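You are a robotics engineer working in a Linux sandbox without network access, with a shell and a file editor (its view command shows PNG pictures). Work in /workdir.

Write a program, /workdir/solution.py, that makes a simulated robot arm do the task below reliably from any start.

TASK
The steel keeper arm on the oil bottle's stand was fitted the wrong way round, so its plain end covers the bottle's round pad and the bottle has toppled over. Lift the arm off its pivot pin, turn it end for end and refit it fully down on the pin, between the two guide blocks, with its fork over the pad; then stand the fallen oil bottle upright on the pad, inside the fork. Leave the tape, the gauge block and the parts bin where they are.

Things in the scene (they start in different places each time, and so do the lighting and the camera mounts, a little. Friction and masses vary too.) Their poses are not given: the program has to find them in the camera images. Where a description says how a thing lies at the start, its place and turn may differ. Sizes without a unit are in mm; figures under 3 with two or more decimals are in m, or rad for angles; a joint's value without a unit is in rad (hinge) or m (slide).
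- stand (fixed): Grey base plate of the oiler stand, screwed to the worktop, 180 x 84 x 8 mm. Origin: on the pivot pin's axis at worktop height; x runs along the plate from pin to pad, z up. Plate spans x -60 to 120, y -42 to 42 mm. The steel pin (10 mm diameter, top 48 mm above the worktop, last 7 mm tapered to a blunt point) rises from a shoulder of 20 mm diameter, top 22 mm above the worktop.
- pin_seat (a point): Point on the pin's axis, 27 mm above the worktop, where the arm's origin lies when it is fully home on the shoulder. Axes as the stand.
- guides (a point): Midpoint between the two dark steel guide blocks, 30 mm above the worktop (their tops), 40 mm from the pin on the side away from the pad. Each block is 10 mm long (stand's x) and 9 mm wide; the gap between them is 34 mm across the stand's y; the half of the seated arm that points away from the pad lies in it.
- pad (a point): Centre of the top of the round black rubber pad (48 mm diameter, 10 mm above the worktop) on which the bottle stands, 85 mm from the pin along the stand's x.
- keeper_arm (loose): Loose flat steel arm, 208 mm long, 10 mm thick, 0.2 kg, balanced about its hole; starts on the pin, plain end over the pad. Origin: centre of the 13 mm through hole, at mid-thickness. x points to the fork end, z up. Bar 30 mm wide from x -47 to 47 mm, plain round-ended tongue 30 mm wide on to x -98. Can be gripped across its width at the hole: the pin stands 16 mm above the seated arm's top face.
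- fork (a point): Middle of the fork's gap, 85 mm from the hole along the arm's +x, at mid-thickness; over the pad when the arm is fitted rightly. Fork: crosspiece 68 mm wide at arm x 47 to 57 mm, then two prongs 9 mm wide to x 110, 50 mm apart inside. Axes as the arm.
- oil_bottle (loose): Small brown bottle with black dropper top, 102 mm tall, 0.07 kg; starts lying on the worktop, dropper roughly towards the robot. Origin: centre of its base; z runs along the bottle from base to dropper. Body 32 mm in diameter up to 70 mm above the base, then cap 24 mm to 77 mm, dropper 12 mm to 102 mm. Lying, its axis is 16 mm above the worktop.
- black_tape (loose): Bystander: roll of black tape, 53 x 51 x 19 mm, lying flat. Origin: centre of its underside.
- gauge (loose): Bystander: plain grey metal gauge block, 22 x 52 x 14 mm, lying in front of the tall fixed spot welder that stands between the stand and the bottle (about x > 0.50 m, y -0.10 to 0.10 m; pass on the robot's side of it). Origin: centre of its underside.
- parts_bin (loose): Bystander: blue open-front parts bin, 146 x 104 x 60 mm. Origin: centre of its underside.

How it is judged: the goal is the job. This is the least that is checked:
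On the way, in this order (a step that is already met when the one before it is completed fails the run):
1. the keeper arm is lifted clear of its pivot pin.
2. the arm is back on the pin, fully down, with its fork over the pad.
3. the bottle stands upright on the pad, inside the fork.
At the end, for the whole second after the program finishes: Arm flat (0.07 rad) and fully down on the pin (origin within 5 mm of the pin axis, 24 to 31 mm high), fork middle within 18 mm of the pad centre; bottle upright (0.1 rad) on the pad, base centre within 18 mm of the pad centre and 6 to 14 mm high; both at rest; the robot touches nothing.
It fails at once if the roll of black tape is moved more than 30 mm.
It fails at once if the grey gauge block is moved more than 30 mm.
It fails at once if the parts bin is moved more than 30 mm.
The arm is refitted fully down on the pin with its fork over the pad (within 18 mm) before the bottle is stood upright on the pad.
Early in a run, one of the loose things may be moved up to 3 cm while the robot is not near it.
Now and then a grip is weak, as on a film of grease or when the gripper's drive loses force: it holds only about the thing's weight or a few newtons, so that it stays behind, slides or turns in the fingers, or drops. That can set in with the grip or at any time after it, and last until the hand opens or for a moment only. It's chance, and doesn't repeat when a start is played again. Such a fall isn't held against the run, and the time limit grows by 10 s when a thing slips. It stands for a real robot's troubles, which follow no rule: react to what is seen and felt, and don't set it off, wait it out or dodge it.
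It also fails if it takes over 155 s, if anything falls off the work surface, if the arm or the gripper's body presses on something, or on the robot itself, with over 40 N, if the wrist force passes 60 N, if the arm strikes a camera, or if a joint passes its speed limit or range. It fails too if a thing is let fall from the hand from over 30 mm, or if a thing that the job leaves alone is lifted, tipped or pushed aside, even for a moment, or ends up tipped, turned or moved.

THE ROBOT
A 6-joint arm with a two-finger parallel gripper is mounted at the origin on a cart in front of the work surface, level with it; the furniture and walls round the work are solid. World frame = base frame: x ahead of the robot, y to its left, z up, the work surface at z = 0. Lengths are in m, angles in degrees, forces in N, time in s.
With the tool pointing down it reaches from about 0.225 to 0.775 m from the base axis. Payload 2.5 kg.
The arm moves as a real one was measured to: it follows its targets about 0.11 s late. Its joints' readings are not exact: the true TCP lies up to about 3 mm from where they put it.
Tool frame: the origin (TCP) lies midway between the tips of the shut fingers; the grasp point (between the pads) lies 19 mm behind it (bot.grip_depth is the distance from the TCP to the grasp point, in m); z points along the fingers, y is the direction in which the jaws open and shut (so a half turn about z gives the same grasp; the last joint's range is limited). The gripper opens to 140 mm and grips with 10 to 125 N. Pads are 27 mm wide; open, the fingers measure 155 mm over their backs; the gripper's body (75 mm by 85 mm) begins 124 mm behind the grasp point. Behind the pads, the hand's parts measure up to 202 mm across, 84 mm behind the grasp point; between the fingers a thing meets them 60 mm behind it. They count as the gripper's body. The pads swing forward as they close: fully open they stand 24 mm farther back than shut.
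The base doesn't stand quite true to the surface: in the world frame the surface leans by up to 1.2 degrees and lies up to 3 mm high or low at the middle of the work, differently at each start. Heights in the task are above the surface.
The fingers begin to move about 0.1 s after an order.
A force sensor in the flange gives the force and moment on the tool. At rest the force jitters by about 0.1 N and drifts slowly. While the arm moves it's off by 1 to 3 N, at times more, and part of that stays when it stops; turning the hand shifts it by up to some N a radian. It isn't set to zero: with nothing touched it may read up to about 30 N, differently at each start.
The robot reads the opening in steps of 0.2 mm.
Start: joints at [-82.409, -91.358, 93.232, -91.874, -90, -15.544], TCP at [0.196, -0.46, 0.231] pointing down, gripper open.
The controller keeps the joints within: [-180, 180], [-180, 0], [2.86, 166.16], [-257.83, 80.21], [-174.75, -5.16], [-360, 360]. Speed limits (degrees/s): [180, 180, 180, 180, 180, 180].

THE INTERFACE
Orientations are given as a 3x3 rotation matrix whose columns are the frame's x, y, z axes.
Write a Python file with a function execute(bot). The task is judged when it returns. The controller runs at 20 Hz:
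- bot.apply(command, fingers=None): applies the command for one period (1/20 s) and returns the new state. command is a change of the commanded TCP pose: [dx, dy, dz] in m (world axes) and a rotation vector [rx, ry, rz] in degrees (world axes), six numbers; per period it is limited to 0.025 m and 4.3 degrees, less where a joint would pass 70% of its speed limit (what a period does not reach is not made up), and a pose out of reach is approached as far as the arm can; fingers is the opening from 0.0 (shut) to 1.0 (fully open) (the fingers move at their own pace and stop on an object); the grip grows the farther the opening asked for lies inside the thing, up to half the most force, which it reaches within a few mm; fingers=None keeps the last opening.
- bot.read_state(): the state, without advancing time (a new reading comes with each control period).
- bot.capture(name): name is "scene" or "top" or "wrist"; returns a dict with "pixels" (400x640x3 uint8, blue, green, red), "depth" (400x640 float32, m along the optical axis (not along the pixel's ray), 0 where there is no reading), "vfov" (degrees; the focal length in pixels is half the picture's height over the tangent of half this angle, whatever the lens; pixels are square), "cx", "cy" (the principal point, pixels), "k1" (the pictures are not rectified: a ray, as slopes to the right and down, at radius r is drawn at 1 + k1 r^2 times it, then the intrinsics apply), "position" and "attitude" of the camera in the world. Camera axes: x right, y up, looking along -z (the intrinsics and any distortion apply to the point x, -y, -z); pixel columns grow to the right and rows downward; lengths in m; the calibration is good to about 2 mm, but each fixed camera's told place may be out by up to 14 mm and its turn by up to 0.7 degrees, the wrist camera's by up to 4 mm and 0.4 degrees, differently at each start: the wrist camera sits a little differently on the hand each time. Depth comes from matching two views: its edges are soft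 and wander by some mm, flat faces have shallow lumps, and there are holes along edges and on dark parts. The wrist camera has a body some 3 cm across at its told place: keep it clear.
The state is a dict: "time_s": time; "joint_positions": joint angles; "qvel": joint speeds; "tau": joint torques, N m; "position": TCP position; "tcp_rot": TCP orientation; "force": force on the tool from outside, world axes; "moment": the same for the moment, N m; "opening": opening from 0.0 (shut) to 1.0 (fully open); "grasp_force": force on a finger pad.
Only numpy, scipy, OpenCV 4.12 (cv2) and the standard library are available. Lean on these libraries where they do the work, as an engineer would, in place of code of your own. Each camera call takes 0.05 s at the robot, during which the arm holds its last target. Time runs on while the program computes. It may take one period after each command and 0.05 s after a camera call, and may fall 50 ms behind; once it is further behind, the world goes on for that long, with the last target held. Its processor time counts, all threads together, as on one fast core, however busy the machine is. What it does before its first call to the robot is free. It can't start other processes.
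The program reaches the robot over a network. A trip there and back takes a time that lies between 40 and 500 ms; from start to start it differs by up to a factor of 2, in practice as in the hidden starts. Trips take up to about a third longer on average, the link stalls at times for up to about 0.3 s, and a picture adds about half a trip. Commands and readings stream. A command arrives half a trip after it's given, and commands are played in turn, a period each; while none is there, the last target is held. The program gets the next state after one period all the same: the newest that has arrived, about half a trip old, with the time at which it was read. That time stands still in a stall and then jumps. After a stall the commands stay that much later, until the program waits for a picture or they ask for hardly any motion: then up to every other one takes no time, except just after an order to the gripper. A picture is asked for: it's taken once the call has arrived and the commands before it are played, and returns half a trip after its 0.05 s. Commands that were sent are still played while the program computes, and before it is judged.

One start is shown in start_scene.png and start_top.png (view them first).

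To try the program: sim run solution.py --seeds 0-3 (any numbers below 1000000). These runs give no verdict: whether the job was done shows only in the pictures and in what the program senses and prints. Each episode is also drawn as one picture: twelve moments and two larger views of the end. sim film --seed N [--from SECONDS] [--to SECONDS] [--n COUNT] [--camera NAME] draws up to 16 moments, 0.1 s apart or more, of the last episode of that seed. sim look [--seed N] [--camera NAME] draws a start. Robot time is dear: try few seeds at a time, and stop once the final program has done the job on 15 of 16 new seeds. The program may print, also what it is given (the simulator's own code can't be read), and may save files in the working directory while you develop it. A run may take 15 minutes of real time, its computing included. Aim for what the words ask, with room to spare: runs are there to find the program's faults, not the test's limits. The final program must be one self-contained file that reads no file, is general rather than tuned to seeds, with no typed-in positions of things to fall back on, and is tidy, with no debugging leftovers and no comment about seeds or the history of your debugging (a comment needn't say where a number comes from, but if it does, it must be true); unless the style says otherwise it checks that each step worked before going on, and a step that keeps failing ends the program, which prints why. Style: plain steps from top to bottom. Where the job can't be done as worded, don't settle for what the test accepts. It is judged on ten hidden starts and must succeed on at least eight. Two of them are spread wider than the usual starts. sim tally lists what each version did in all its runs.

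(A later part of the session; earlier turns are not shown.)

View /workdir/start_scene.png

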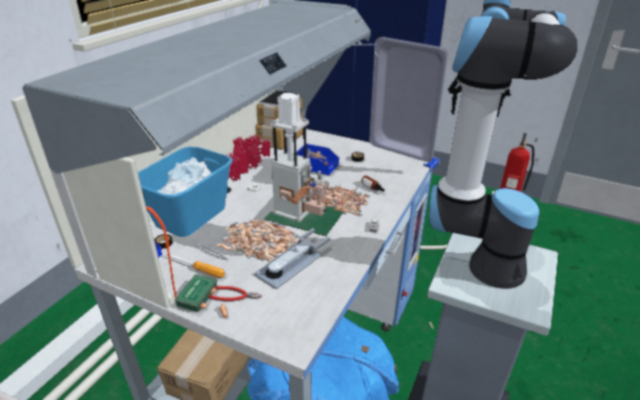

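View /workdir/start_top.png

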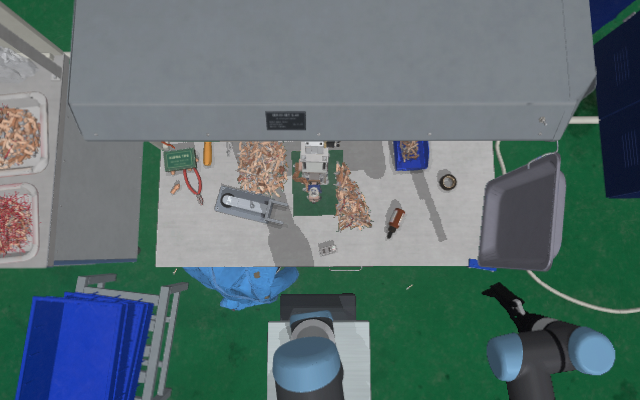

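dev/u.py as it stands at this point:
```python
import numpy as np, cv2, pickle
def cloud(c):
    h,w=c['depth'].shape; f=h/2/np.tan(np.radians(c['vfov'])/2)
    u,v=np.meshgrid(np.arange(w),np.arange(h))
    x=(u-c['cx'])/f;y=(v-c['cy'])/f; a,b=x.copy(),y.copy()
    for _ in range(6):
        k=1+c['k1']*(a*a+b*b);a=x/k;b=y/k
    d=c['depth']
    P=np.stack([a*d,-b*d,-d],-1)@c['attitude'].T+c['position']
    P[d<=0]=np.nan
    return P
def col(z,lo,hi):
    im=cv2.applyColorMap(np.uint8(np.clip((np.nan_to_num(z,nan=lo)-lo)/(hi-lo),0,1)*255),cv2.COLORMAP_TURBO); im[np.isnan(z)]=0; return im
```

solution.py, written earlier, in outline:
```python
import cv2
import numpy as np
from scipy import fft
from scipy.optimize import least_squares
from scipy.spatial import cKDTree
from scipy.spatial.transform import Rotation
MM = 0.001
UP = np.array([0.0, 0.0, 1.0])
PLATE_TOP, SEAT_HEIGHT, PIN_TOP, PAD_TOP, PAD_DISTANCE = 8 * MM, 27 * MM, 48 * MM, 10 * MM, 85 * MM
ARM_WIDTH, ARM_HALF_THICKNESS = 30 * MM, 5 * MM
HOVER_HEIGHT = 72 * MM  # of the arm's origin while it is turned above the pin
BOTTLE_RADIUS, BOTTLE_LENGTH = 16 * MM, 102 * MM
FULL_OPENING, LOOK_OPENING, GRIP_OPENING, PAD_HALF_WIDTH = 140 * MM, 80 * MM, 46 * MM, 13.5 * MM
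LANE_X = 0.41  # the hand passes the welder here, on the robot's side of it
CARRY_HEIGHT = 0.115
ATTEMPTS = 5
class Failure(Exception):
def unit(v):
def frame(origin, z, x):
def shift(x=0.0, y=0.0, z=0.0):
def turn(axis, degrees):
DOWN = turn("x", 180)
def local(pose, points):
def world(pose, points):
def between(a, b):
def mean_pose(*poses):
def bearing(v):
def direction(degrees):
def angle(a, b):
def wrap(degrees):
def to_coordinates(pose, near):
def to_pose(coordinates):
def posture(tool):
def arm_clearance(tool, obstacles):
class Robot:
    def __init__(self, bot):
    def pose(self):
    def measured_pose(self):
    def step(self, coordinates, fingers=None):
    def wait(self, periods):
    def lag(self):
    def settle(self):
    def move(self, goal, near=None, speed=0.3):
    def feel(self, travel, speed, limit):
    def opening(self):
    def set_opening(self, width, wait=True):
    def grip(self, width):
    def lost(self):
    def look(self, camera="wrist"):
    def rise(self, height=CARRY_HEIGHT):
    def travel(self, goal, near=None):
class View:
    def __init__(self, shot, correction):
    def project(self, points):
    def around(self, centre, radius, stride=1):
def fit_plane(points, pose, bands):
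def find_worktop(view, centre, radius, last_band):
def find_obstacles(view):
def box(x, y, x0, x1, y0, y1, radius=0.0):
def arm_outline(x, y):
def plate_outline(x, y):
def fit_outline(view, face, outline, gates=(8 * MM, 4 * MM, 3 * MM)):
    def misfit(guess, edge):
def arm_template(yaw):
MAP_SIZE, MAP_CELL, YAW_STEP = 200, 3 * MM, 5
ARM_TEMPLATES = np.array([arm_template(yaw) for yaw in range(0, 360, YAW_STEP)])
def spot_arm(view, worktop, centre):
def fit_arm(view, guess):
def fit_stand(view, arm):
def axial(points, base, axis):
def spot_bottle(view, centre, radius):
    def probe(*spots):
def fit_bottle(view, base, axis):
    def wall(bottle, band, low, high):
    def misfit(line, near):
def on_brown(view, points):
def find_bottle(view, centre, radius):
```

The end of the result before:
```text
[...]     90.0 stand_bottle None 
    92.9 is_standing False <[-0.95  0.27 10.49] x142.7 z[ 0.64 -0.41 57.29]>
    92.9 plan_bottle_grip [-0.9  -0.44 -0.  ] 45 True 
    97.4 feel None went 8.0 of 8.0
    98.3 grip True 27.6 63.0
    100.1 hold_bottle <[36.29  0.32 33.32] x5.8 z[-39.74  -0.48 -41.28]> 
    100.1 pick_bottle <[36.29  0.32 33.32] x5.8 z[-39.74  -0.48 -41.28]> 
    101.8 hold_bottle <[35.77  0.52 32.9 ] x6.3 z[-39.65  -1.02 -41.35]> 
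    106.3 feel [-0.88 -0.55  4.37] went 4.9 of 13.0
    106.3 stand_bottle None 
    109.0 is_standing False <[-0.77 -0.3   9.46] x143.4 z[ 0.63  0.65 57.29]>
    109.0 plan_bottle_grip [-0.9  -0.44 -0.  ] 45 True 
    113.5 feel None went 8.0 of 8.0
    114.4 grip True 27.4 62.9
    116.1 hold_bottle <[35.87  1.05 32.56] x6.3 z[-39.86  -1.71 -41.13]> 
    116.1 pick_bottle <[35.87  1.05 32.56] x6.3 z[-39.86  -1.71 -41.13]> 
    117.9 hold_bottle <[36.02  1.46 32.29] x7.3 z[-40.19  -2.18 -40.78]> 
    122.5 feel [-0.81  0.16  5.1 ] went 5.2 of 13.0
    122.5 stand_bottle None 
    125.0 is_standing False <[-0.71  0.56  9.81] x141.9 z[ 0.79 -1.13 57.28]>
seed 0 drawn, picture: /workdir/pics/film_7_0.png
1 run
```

```bash
cd /workdir; cat > dev/f.py <<'E'
import sys,pickle,numpy as np
np.set_printoptions(precision=1,suppress=True,linewidth=200)
R=pickle.load(open(f'dev/r{sys.argv[1]}.pkl','rb'));L=R['log']
if len(sys.argv)>2:
  a,b=map(float,sys.argv[2:4]);f0=None
  for at,s,f in L[::int(sys.argv[4]) if len(sys.argv)>4 else 1]:
    if a<=s['time_s']<=b:
      if f0 is None:f0=s['force']
      print(f"{s['time_s']:.2f}",at[:3]*1e3,s['position']*1e3,s['force']-f0,f"{s['opening']*140:.1f} {s['grasp_force']:.1f}",f)
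else:
  F=np.array([s['force'] for _,s,_ in L]);t=np.array([s['time_s'] for _,s,_ in L])
  d=np.linalg.norm(F[10:]-F[:-10],axis=1);last=-9
  for i in np.argsort(-d)[:400]:
    if d[i]>8 and d[i]==d[max(0,i-20):i+20].max(): print(t[i+10],d[i].round(1))
  print('joints',np.min([s['joint_positions'] for _,s,_ in L],0),np.max([s['joint_positions'] for _,s,_ in L],0))
E
cat > dev/im.py <<'E'
import sys,pickle; sys.path.insert(0,'dev')
from u import *
R=pickle.load(open(f'dev/r{sys.argv[1]}.pkl','rb'));C=R['caps']
print([(i,c[0],round(c[4],1)) for i,c in enumerate(C)])
ims=[np.hstack([C[int(i)][1]['pixels'],col(cloud(C[int(i)][1])[...,2],-.01,.1)]) for i in sys.argv[2:]]
cv2.imwrite('dev/a.png',np.vstack(ims))
E
python3 dev/f.py 0; python3 dev/f.py 0 13 17.5; python3 dev/im.py 0 4 7 8 9 10
```

View /workdir/dev/a.png

View /workdir/pics/film_7_0.png

```text
15.75 50.6
31.0 35.4
73.9583 18.9
58.2167 17.8
106.575 16.9
90.1583 15.4
122.6333 15.3
49.6917 9.3
51.0083 8.6
21.525 8.4
9.15 8.0
joints [ -82.4 -105.9   93.2 -200.8  -90.  -234.3] [  8.9 -77.1 155.9 -91.1 -57.3  23.6]
13.04 [495.5 194.   17.4] [495.5 194.   19.4] [0. 0. 0.] 46.0 0.0 None
13.09 [495.5 194.   17.2] [495.5 194.   19.2] [-0.   0.2 -0.2] 46.0 0.0 None
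13.14 [495.5 194.   17. ] [495.5 194.   19. ] [ 0.2 -0.1 -0.1] 46.0 0.0 None
13.19 [495.5 194.   16.8] [495.5 194.   18.8] [ 0.2  0.2 -0.2] 46.0 0.0 None
13.24 [495.5 194.   16.6] [495.5 194.   18.6] [-0.1 -0.2 -0.3] 46.0 0.0 None
13.28 [495.5 194.   16.4] [495.5 194.   18.5] [-0.1 -0.4 -0.7] 46.0 0.0 None
13.32 [495.5 194.   16.2] [495.5 194.   18.3] [-0.5 -0.6 -0.4] 46.0 0.0 None
13.38 [495.5 194.   16. ] [495.5 194.   18.1] [-0.2 -0.3 -0.4] 46.0 0.0 None
13.44 [495.5 194.   15.8] [495.5 194.   17.8] [-0.9  0.2 -0.4] 46.0 0.0 None
13.49 [495.5 194.   15.6] [495.5 194.   17.6] [-1.1  0.1 -0.3] 46.0 0.0 None
13.54 [495.5 194.   15.4] [495.5 194.   17.4] [-0.9  0.  -0.2] 46.0 0.0 None
13.59 [495.5 194.   15.2] [495.5 194.   17.2] [-0.5 -0.1 -0.4] 46.0 0.0 None
13.64 [495.5 194.   15. ] [495.5 194.   17. ] [-0.4 -0.7 -0.7] 46.0 0.0 None
13.69 [495.5 194.   14.8] [495.5 194.   16.8] [-0.1 -0.  -0. ] 46.0 0.0 None
13.74 [495.5 194.   14.6] [495.5 194.   16.6] [ 0.  -0.4 -0.4] 46.0 0.0 None
13.79 [495.5 194.   14.4] [495.5 194.   16.4] [-0.4 -0.3 -0.5] 46.0 0.0 None
13.84 [495.5 194.   14.2] [495.5 194.   16.2] [-0.1 -0.3 -0.5] 46.0 0.0 None
13.89 [495.5 194.   14. ] [495.5 194.   16. ] [-0.1  0.2 -0.5] 46.0 0.0 None
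13.92 [495.5 194.   13.8] [495.5 194.   15.9] [-0.6 -0.1 -0.3] 46.0 0.0 None
13.97 [495.5 194.   13.6] [495.5 194.   15.7] [-0.8 -0.1 -0. ] 46.0 0.0 None
14.02 [495.5 194.   13.4] [495.5 194.   15.5] [-0.4  0.1 -0.1] 46.0 0.0 None
14.06 [495.5 194.   13.2] [495.5 194.   15.4] [-0.5  0.4 -0.2] 46.0 0.0 None
14.11 [495.5 194.   13. ] [495.5 194.   15.2] [-0.5  0.3 -0.1] 46.0 0.0 None
14.16 [495.5 194.   12.8] [495.5 194.   15. ] [-0.2  0.1 -0.2] 46.0 0.0 None
14.23 [495.5 194.   12.6] [495.5 194.   14.7] [-0.6 -0.   0. ] 46.0 0.0 None
14.28 [495.5 194.   12.4] [495.5 194.   14.5] [-0.6  0.1 -0.3] 46.0 0.0 None
14.33 [495.5 194.   12.2] [495.5 194.   14.3] [-0.4  0.  -0.3] 46.0 0.0 None
14.40 [495.5 194.   12. ] [495.5 194.   14. ] [-0.1 -0.3 -0.5] 46.0 0.0 None
14.45 [495.5 194.   11.8] [495.5 194.   13.9] [-0.5 -0.3 -0.2] 46.0 0.0 None
14.50 [495.5 194.   11.6] [495.5 194.   13.7] [-0.3  0.  -0.1] 46.0 0.0 None
14.53 [495.5 194.   11.4] [495.5 194.   13.6] [-0.5 -0.3  0.1] 46.0 0.0 None
14.57 [495.5 194.   11.2] [495.5 194.   13.5] [-0.4 -0.5  0. ] 46.0 0.0 None
14.62 [495.5 194.   11. ] [495.5 194.   13.3] [-0.2 -0.5 -0.3] 46.0 0.0 None
14.67 [495.5 194.   10.8] [495.5 194.   13.1] [-0.2 -0.4 -0.3] 46.0 0.0 None
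14.68 [495.5 194.   10.6] [495.5 194.   13. ] [-0.4 -0.1 -0.6] 46.0 0.2 None
14.72 [495.5 194.   10.4] [495.5 194.   12.9] [-2.7 -1.1  6. ] 46.0 3.4 None
14.78 [495.5 194.   10.2] [495.6 194.   12.9] [-4.  -1.5  9.8] 46.0 5.3 None
14.82 [495.5 194.   13. ] [495.6 194.   12.9] [-5.8 -2.  13.9] 46.0 7.3 None
14.94 [495.5 194.   13. ] [495.7 194.   12.8] [-9.7 -3.6 23.1] 46.0 11.9 0.3285714285714285
14.99 [495.5 194.   13. ] [495.7 194.   12.8] [-10.9  -3.7  27.2] 46.1 13.9 None
15.01 [495.5 194.   13.4] [495.7 194.   12.8] [-12.   -3.9  28.5] 46.1 14.6 None
15.06 [495.6 194.1  14.8] [495.7 194.   12.7] [-13.4  -4.1  32.3] 46.1 16.5 None
15.11 [495.8 194.2  16.9] [495.8 194.   12.7] [-14.9  -4.9  36.2] 46.1 18.5 None
15.17 [495.9 194.2  18.3] [495.8 194.   12.7] [-17.4  -5.7  41.2] 46.1 20.9 None
15.22 [495.9 194.3  18.7] [495.8 194.   12.6] [-18.7  -6.3  45.1] 46.1 22.8 0.0
15.27 [495.9 194.3  18.7] [495.9 194.   12.6] [-20.3  -6.9  49.3] 46.1 24.8 None
15.33 [495.9 194.3  18.7] [495.8 194.   12.7] [-16.4  -5.3  36.3] 46.1 18.4 None
15.38 [495.9 194.3  18.7] [495.6 194.   13. ] [-5.4 -2.3  7. ] 46.0 3.9 None
15.43 [495.9 194.3  18.7] [495.5 194.   13. ] [-0.3 -0.4 -0.9] 46.0 0.0 None
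15.48 [495.9 194.3  18.7] [495.6 194.   13.3] [-1.  -0.3 -0.8] 46.0 0.0 None
15.53 [495.9 194.3  18.7] [495.5 194.1  14.2] [-0.5 -0.7 -1.5] 46.0 0.0 None
15.58 [495.9 194.3  18.7] [495.6 194.1  15.6] [ 0.4 -0.7 -1. ] 46.0 0.0 None
15.65 [495.9 194.3  18.7] [495.9 194.2  17.5] [ 1.2 -0.5 -1. ] 46.0 0.0 None
15.70 [495.9 194.3  18.7] [496.  194.2  18.2] [ 0.7  0.3 -0.4] 46.0 0.0 None
15.75 [495.9 194.3  18.7] [496.  194.3  18.6] [ 1.   0.  -1.1] 40.0 0.0 None
15.80 [495.9 194.3  18.7] [496.  194.3  18.7] [-4.7 -1.5 21.6] 28.4 32.4 None
15.85 [495.9 194.3  18.7] [496.3 194.3  19.1] [0.5 0.3 2.5] 27.1 62.3 None
15.90 [495.9 194.3  18.7] [496.3 194.3  19.1] [0.8 0.1 2.4] 27.1 62.3 None
15.94 [495.9 194.3  18.7] [496.3 194.3  19.1] [0.7 0.4 2.5] 27.1 62.3 None
15.95 [495.9 194.3  18.7] [496.3 194.3  19.1] [0.8 0.4 2.6] 27.1 62.3 None
16.00 [495.9 194.3  18.7] [496.3 194.3  19.1] [0.9 0.2 2.5] 27.1 62.3 None
16.05 [495.9 194.3  18.7] [496.3 194.3  19.1] [0.4 0.3 2.4] 27.1 62.3 None
16.12 [495.9 194.3  18.8] [496.3 194.3  19.1] [1.  0.2 2.2] 27.1 62.3 None
16.18 [495.9 194.3  19. ] [496.3 194.3  19.1] [0.6 0.2 2.6] 27.1 62.3 None
16.23 [495.9 194.3  19.7] [496.3 194.3  19.1] [0.8 0.3 2.3] 27.1 62.3 None
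16.27 [495.9 194.2  20.8] [496.3 194.3  19.1] [0.6 0.3 2.7] 27.1 62.3 None
16.32 [495.9 194.2  22.5] [496.3 194.3  19.1] [0.5 0.2 2.6] 27.1 62.3 None
16.38 [495.9 194.2  24.7] [496.3 194.3  19.1] [0.5 0.1 2.2] 27.1 62.3 None
16.40 [495.9 194.2  27.3] [496.3 194.3  19.1] [0.5 0.2 2.4] 27.1 62.3 None
16.49 [495.9 194.2  30. ] [496.3 194.3  19.1] [0.9 0.1 2.1] 27.1 62.3 None
16.54 [495.8 194.2  32.9] [496.3 194.3  19.1] [1.  0.2 0.6] 27.1 62.2 None
16.58 [495.8 194.2  35.7] [496.1 194.3  19.1] [ 0.5  0.2 -1.8] 27.1 62.0 None
16.63 [495.8 194.1  38.5] [495.8 194.2  19.3] [-0.3  0.2 -3.6] 27.1 61.8 None
16.68 [495.8 194.1  41.4] [495.7 194.2  19.9] [-0.4  0.3 -3.4] 27.1 61.8 None
16.74 [495.8 194.1  44.2] [495.7 194.2  20.7] [-0.1  0.2 -3.6] 27.1 61.8 None
16.79 [495.8 194.1  47. ] [495.6 194.2  22. ] [-0.  -0.3 -4.6] 27.1 61.8 None
16.84 [495.8 194.1  49.8] [495.6 194.2  23.8] [ 0.7  0.1 -3.3] 27.1 61.8 None
16.89 [495.7 194.1  52.7] [495.6 194.2  26.2] [ 0.9 -0.8 -3.1] 27.1 61.8 None
16.93 [495.7 194.   55.5] [495.6 194.2  27.9] [ 0.7 -0.7 -3.6] 27.1 61.8 None
16.98 [495.7 194.   58. ] [495.7 194.2  30.6] [-0.4 -0.5 -3.2] 27.1 61.8 None
17.02 [495.7 194.   60.2] [495.7 194.1  33.4] [-0.3 -0.  -2.2] 27.1 61.8 None
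17.07 [495.7 194.   61.9] [495.7 194.1  35.7] [ 0.2 -0.2 -2.8] 27.1 61.8 None
17.12 [495.7 194.   63.1] [495.7 194.1  38.5] [ 0.1  0.1 -2.6] 27.1 61.8 None
17.17 [495.7 194.   63.7] [495.6 194.1  41.4] [-0.2 -0.2 -3.1] 27.1 61.8 None
17.24 [495.7 194.   63.9] [495.7 194.1  45.1] [ 0.  -0.5 -2.9] 27.1 61.8 None
17.29 [495.7 194.   64. ] [495.6 194.1  47.2] [ 0.1 -0.7 -3.7] 27.1 61.8 None
17.34 [495.7 194.   64. ] [495.6 194.1  49.6] [ 0.1 -0.6 -3.7] 27.1 61.8 None
17.38 [495.7 194.   64. ] [495.6 194.   51.8] [ 0.5 -0.9 -3.5] 27.1 61.8 None
17.43 [495.7 194.   64. ] [495.6 194.   54.5] [-0.2 -0.7 -3.5] 27.1 61.8 None
17.48 [495.7 194.   64. ] [495.6 194.   57. ] [-0.2 -0.8 -3.8] 27.1 61.8 None
[(0, 'top', 0.0), (1, 'wrist', 5.8), (2, 'wrist', 9.7), (3, 'wrist', 17.5), (4, 'wrist', 21.6), (5, 'wrist', 33.4), (6, 'wrist', 37.4), (7, 'wrist', 39.6), (8, 'wrist', 45.3), (9, 'wrist', 52.8), (10, 'wrist', 59.8), (11, 'wrist', 61.3), (12, 'wrist', 67.0), (13, 'wrist', 68.7), (14, 'wrist', 75.6), (15, 'wrist', 76.9), (16, 'wrist', 83.0), (17, 'wrist', 84.7), (18, 'wrist', 92.0), (19, 'wrist', 93.4), (20, 'wrist', 99.3), (21, 'wrist', 101.1), (22, 'wrist', 108.2), (23, 'wrist', 109.5), (24, 'wrist', 115.4), (25, 'wrist', 117.2), (26, 'wrist', 124.4)]
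```

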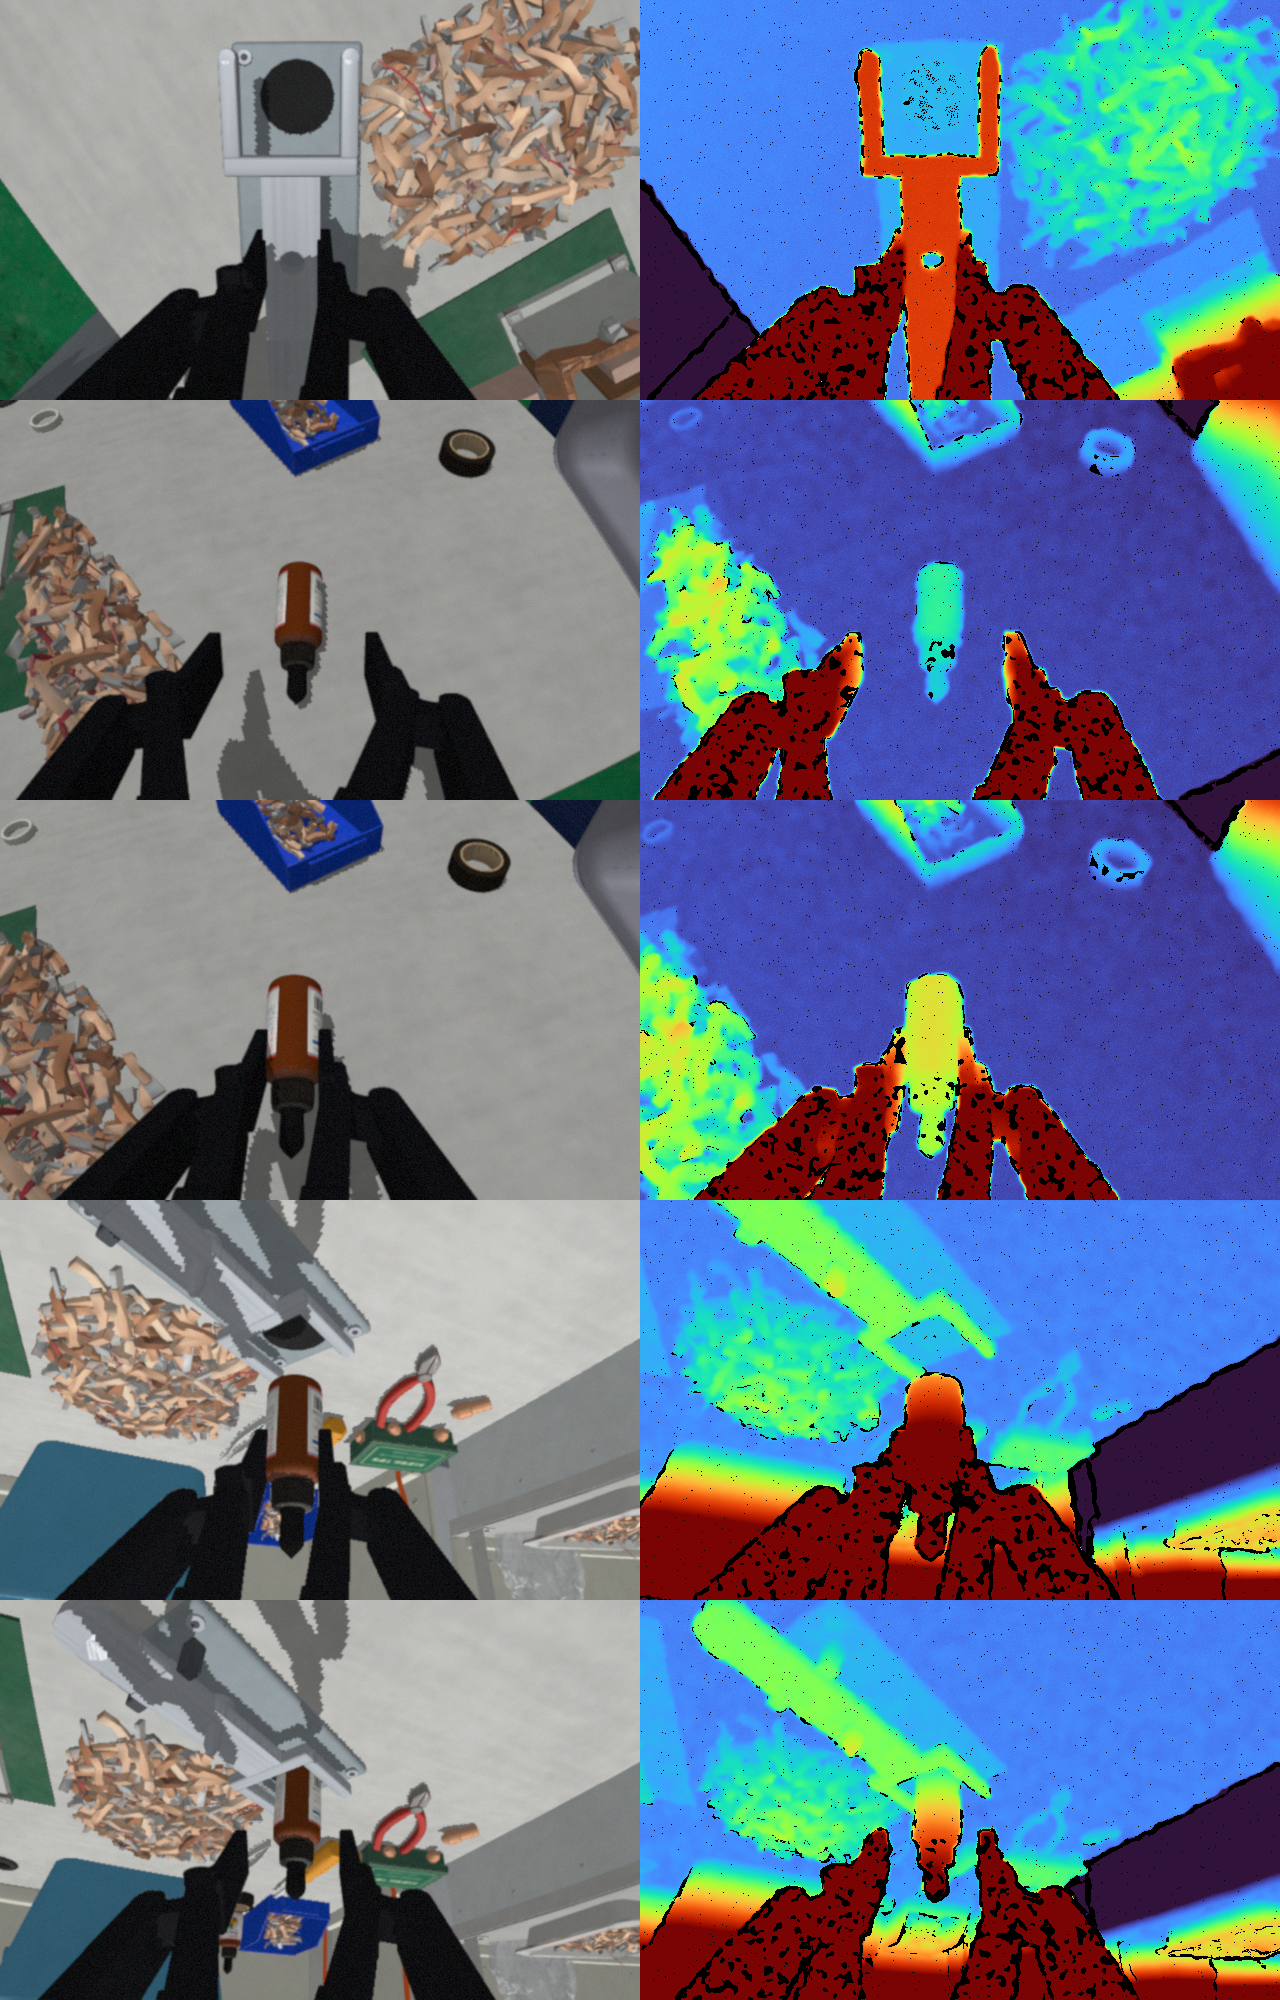

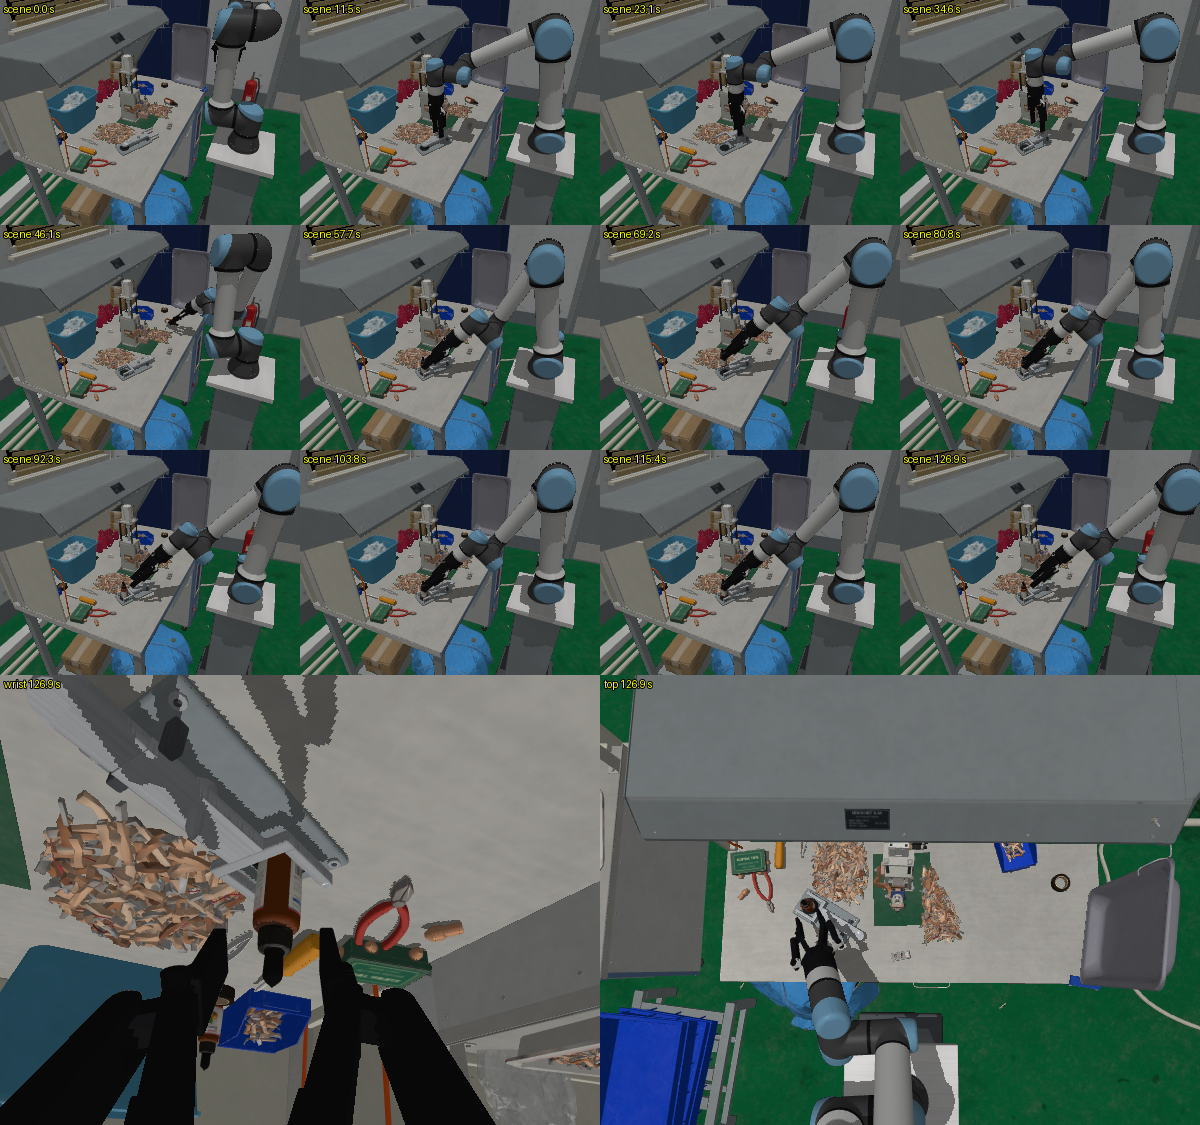

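```bash
cd /workdir; cat > dev/t4.py <<'E'
import sys,pickle,time; sys.path.insert(0,'.')
from solution import *
np.set_printoptions(precision=1,suppress=True,linewidth=200)
R=pickle.load(open('dev/r0.pkl','rb'))
for i,(n,c,T,C,t) in list(enumerate(R['caps']))[6:16]:
    v=View(c,T@C@np.linalg.inv(T)); b=find_bottle(v,T[:3,3],.2)
    L=local(b,v.points[v.brown]);r=np.hypot(L[:,0],L[:,1]);m=(abs(r-.016)<.002)&(L[:,0]/r>.35)&(L[:,2]>-.02)&(L[:,2]<.09)
    print(i,b[:3,3]*1e3,np.percentile(L[m,2],[1,2,5,95,98,99])*1e3,m.sum())
    if i==10: print(v.points[325,222],v.points[345,228],v.points[318,232])
E
python3 dev/t4.py; python3 dev/f.py 0 57 59.5 2;python3 dev/f.py 0 22 31.5 6
```

```text
6 [ 521.5 -265.2   17.1] [ 1.   1.4  2.6 54.8 56.  56.8] 1559
7 [ 520.2 -265.7   16.2] [ 1.1  2.   3.6 55.9 56.8 57.4] 1815
8 [ 521.8 -265.9   40.7] [ 1.1  2.1  3.8 57.5 58.5 59. ] 3090
9 [537.1 267.3  67. ] [ 1.1  2.   3.5 56.9 57.9 58.5] 3047
10 [537.6 266.8  27.8] [ 1.   2.   3.5 47.2 48.  48.3] 1580
[0.5 0.2 0.2] [1.  0.3 0.1] [nan nan nan]
11 [537.7 267.1  26.5] [ 1.1  1.7  3.8 48.5 49.3 49.8] 1553
12 [537.8 267.5  42.5] [ 1.2  2.   4.  57.2 58.2 58.7] 2892
13 [537.3 267.6  67.6] [ 1.1  2.1  3.7 56.  56.9 57.7] 2821
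14 [537.3 267.4  27. ] [ 1.   1.9  3.7 48.3 49.1 49.5] 1569
15 [537.4 266.4  26.2] [ 1.1  2.3  4.2 49.3 50.3 50.6] 1603
57.10 [540.3 268.9  56.2] [540.1 268.8  58.5] [0. 0. 0.] 28.1 63.1 None
57.20 [540.4 268.9  55.7] [540.2 268.8  58.1] [-0.3 -0.2  2. ] 28.1 63.2 None
57.30 [540.4 268.9  55.2] [540.4 268.8  58. ] [-1.4 -0.5  4.8] 28.1 63.5 None
57.40 [540.2 268.8  58.3] [540.6 268.9  57.9] [-1.5 -0.7  6.8] 28.1 63.7 None
57.48 [540.2 268.8  58.3] [540.7 269.   57.8] [-1.5 -0.6  9.5] 28.1 63.8 None
57.58 [540.2 268.8  58.3] [540.9 269.   57.7] [-1.6 -1.  12.3] 28.1 64.0 None
57.65 [540.2 268.8  58.3] [541.1 269.1  57.7] [-2.4 -1.3 14.1] 28.1 64.1 None
57.75 [540.2 268.8  58.3] [541.3 269.2  57.6] [-2.6 -1.2 17. ] 28.1 64.3 None
57.89 [540.2 268.8  58.3] [540.4 268.7  58.1] [0.3 0.1 0.8] 28.1 63.2 None
57.98 [540.2 268.8  58.3] [540.  268.7  58.1] [ 0.8  0.3 -0.5] 28.1 63.1 None
58.08 [540.2 268.8  58.3] [540.  268.7  58.2] [ 0.1  0.6 -0.7] 28.1 63.1 0.3714285714285714
58.12 [540.2 268.8  58.3] [540.  268.7  58.2] [ 0.1  0.5 -0.7] 28.1 63.1 None
58.22 [540.2 268.8  58.3] [540.  268.7  58.2] [ 0.1  0.4 -0.5] 28.1 63.1 None
58.33 [540.2 268.8  58.3] [540.  268.7  58.1] [ 0.   0.5 -0.5] 28.1 63.1 None
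58.45 [540.2 268.8  58.3] [540.  268.7  58.1] [-0.2  0.4 -0.7] 28.1 63.1 None
58.55 [540.2 268.8  58.3] [540.  268.7  58.2] [-0.2  0.4 -0.4] 29.0 47.6 None
58.65 [540.2 268.8  58.3] [540.  268.7  58.2] [-0.3  0.3  0.2] 50.8 0.0 None
58.80 [540.1 268.7  58.3] [540.  268.7  58.3] [-0.3  0.3 -0.1] 52.0 0.0 None
58.89 [539.1 268.2  59.4] [540.  268.7  58.3] [ 0.1  0.4 -0.1] 52.0 0.0 None
58.98 [535.9 266.6  62.9] [540.  268.7  58.3] [-0.1  0.6  0.1] 52.0 0.0 None
59.06 [530.5 264.   68.9] [540.  268.7  58.3] [ 0.1  0.2 -0.2] 52.0 0.0 None
59.16 [524.2 260.8  75.8] [540.  268.7  58.3] [-0.   0.4  0.1] 52.0 0.0 None
59.30 [517.8 257.7  82.8] [539.7 268.5  58.6] [ 0.4  0.9 -0.5] 52.0 0.0 None
59.40 [511.5 254.5  89.8] [538.  267.7  60.2] [1.3 0.6 0.2] 52.0 0.0 None
59.50 [506.1 251.8  95.7] [534.4 265.9  64.3] [ 0.3 -0.5  0.1] 52.0 0.0 None
22.49 [495.4 193.8  64.6] [494.9 193.5  64.4] [0. 0. 0.] 27.1 61.8 None
22.79 [495.5 193.8  60.8] [494.9 193.5  64.4] [-0.   0.1  0. ] 27.1 61.8 None
23.10 [495.5 193.8  50.9] [495.3 193.7  63.9] [-0.2 -0.2  0.5] 27.1 61.8 None
23.40 [495.5 193.8  48.6] [495.3 193.8  56.5] [-0.1 -0.3  0.2] 27.1 61.8 None
23.68 [495.5 193.8  48.6] [495.3 193.8  49.1] [-1.  -0.7  0.5] 27.1 61.8 None
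23.93 [495.5 193.9  47.8] [495.4 193.8  48.4] [-0.3 -0.8 -0.2] 27.1 61.8 None
24.30 [495.6 193.9  45.4] [495.4 193.8  48.4] [-0.2 -1.  -0. ] 27.1 61.8 None
24.60 [495.6 193.9  43. ] [495.4 193.8  47.7] [-0.3 -0.5  0.5] 27.1 61.8 None
24.79 [495.6 193.9  41. ] [495.4 193.8  46.3] [-1.1 -0.3  0.4] 27.1 61.8 None
25.17 [495.6 193.9  39.4] [495.4 193.9  43.3] [-0.2 -0.3 -0.4] 27.1 61.8 None
25.50 [495.6 193.9  37. ] [495.4 193.9  40.8] [-0.2 -0.   0.3] 27.1 61.8 None
25.77 [495.6 193.9  34.6] [495.4 193.9  38.8] [-0.2 -0.1  1. ] 27.1 61.8 None
26.03 [495.6 193.9  33.4] [495.4 193.9  36.7] [-0.  -0.3  1.3] 27.1 61.8 None
26.37 [495.6 194.   31. ] [495.4 193.9  34.3] [-0.5 -1.1  0.1] 27.1 61.8 None
26.63 [495.6 194.   28.6] [495.5 193.9  32.6] [-0.7 -0.7 -0.4] 27.1 61.8 None
26.92 [495.7 194.   26.2] [495.5 193.9  30.3] [-0.4 -0.9 -0.2] 27.1 61.8 None
27.30 [495.7 194.   24.2] [495.5 194.   27.6] [ 0.3 -0.3 -0.4] 27.1 61.8 None
27.58 [495.7 194.   23.6] [495.5 194.   26.2] [ 0.  -0.   0.4] 27.1 61.8 None
27.84 [495.7 194.   23.6] [495.5 194.   24.2] [-0.7 -0.2  0. ] 27.1 61.8 None
28.19 [495.7 194.   23. ] [495.5 194.   23.4] [-1.1 -0.3  0.5] 27.1 61.8 None
28.42 [495.7 194.   21.8] [495.5 194.   23.4] [-1.1  0.1  0.6] 27.1 61.8 None
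28.77 [495.7 194.   20.6] [495.5 194.   22.5] [-0.3 -0.   0.2] 27.1 61.8 None
29.10 [495.7 194.   19.4] [495.5 194.   21.8] [-0.5 -0.2  0.3] 27.1 61.8 None
29.37 [495.7 194.   18.2] [495.5 194.   20.7] [-0.2 -0.3  0.3] 27.1 61.8 None
29.65 [495.7 194.   17. ] [495.5 194.   19.6] [-0.2 -0.3 -0.7] 27.1 61.8 None
30.01 [495.5 194.   19.3] [496.1 194.1  18.9] [-3.8 -0.8 15.4] 27.1 63.1 None
30.15 [495.5 194.   19.3] [496.4 194.1  18.8] [-5.7 -1.5 23. ] 27.1 63.8 None
30.59 [495.5 194.   19.3] [495.7 194.   19.1] [ 0.3 -0.1  1. ] 27.1 61.9 None
30.88 [495.5 194.   19.3] [495.4 194.   19.2] [ 0.1 -0.2  1.3] 27.1 61.9 None
31.19 [495.5 194.   19.3] [495.4 194.   19.2] [ 0.  -0.4  0.5] 28.1 43.9 None
```

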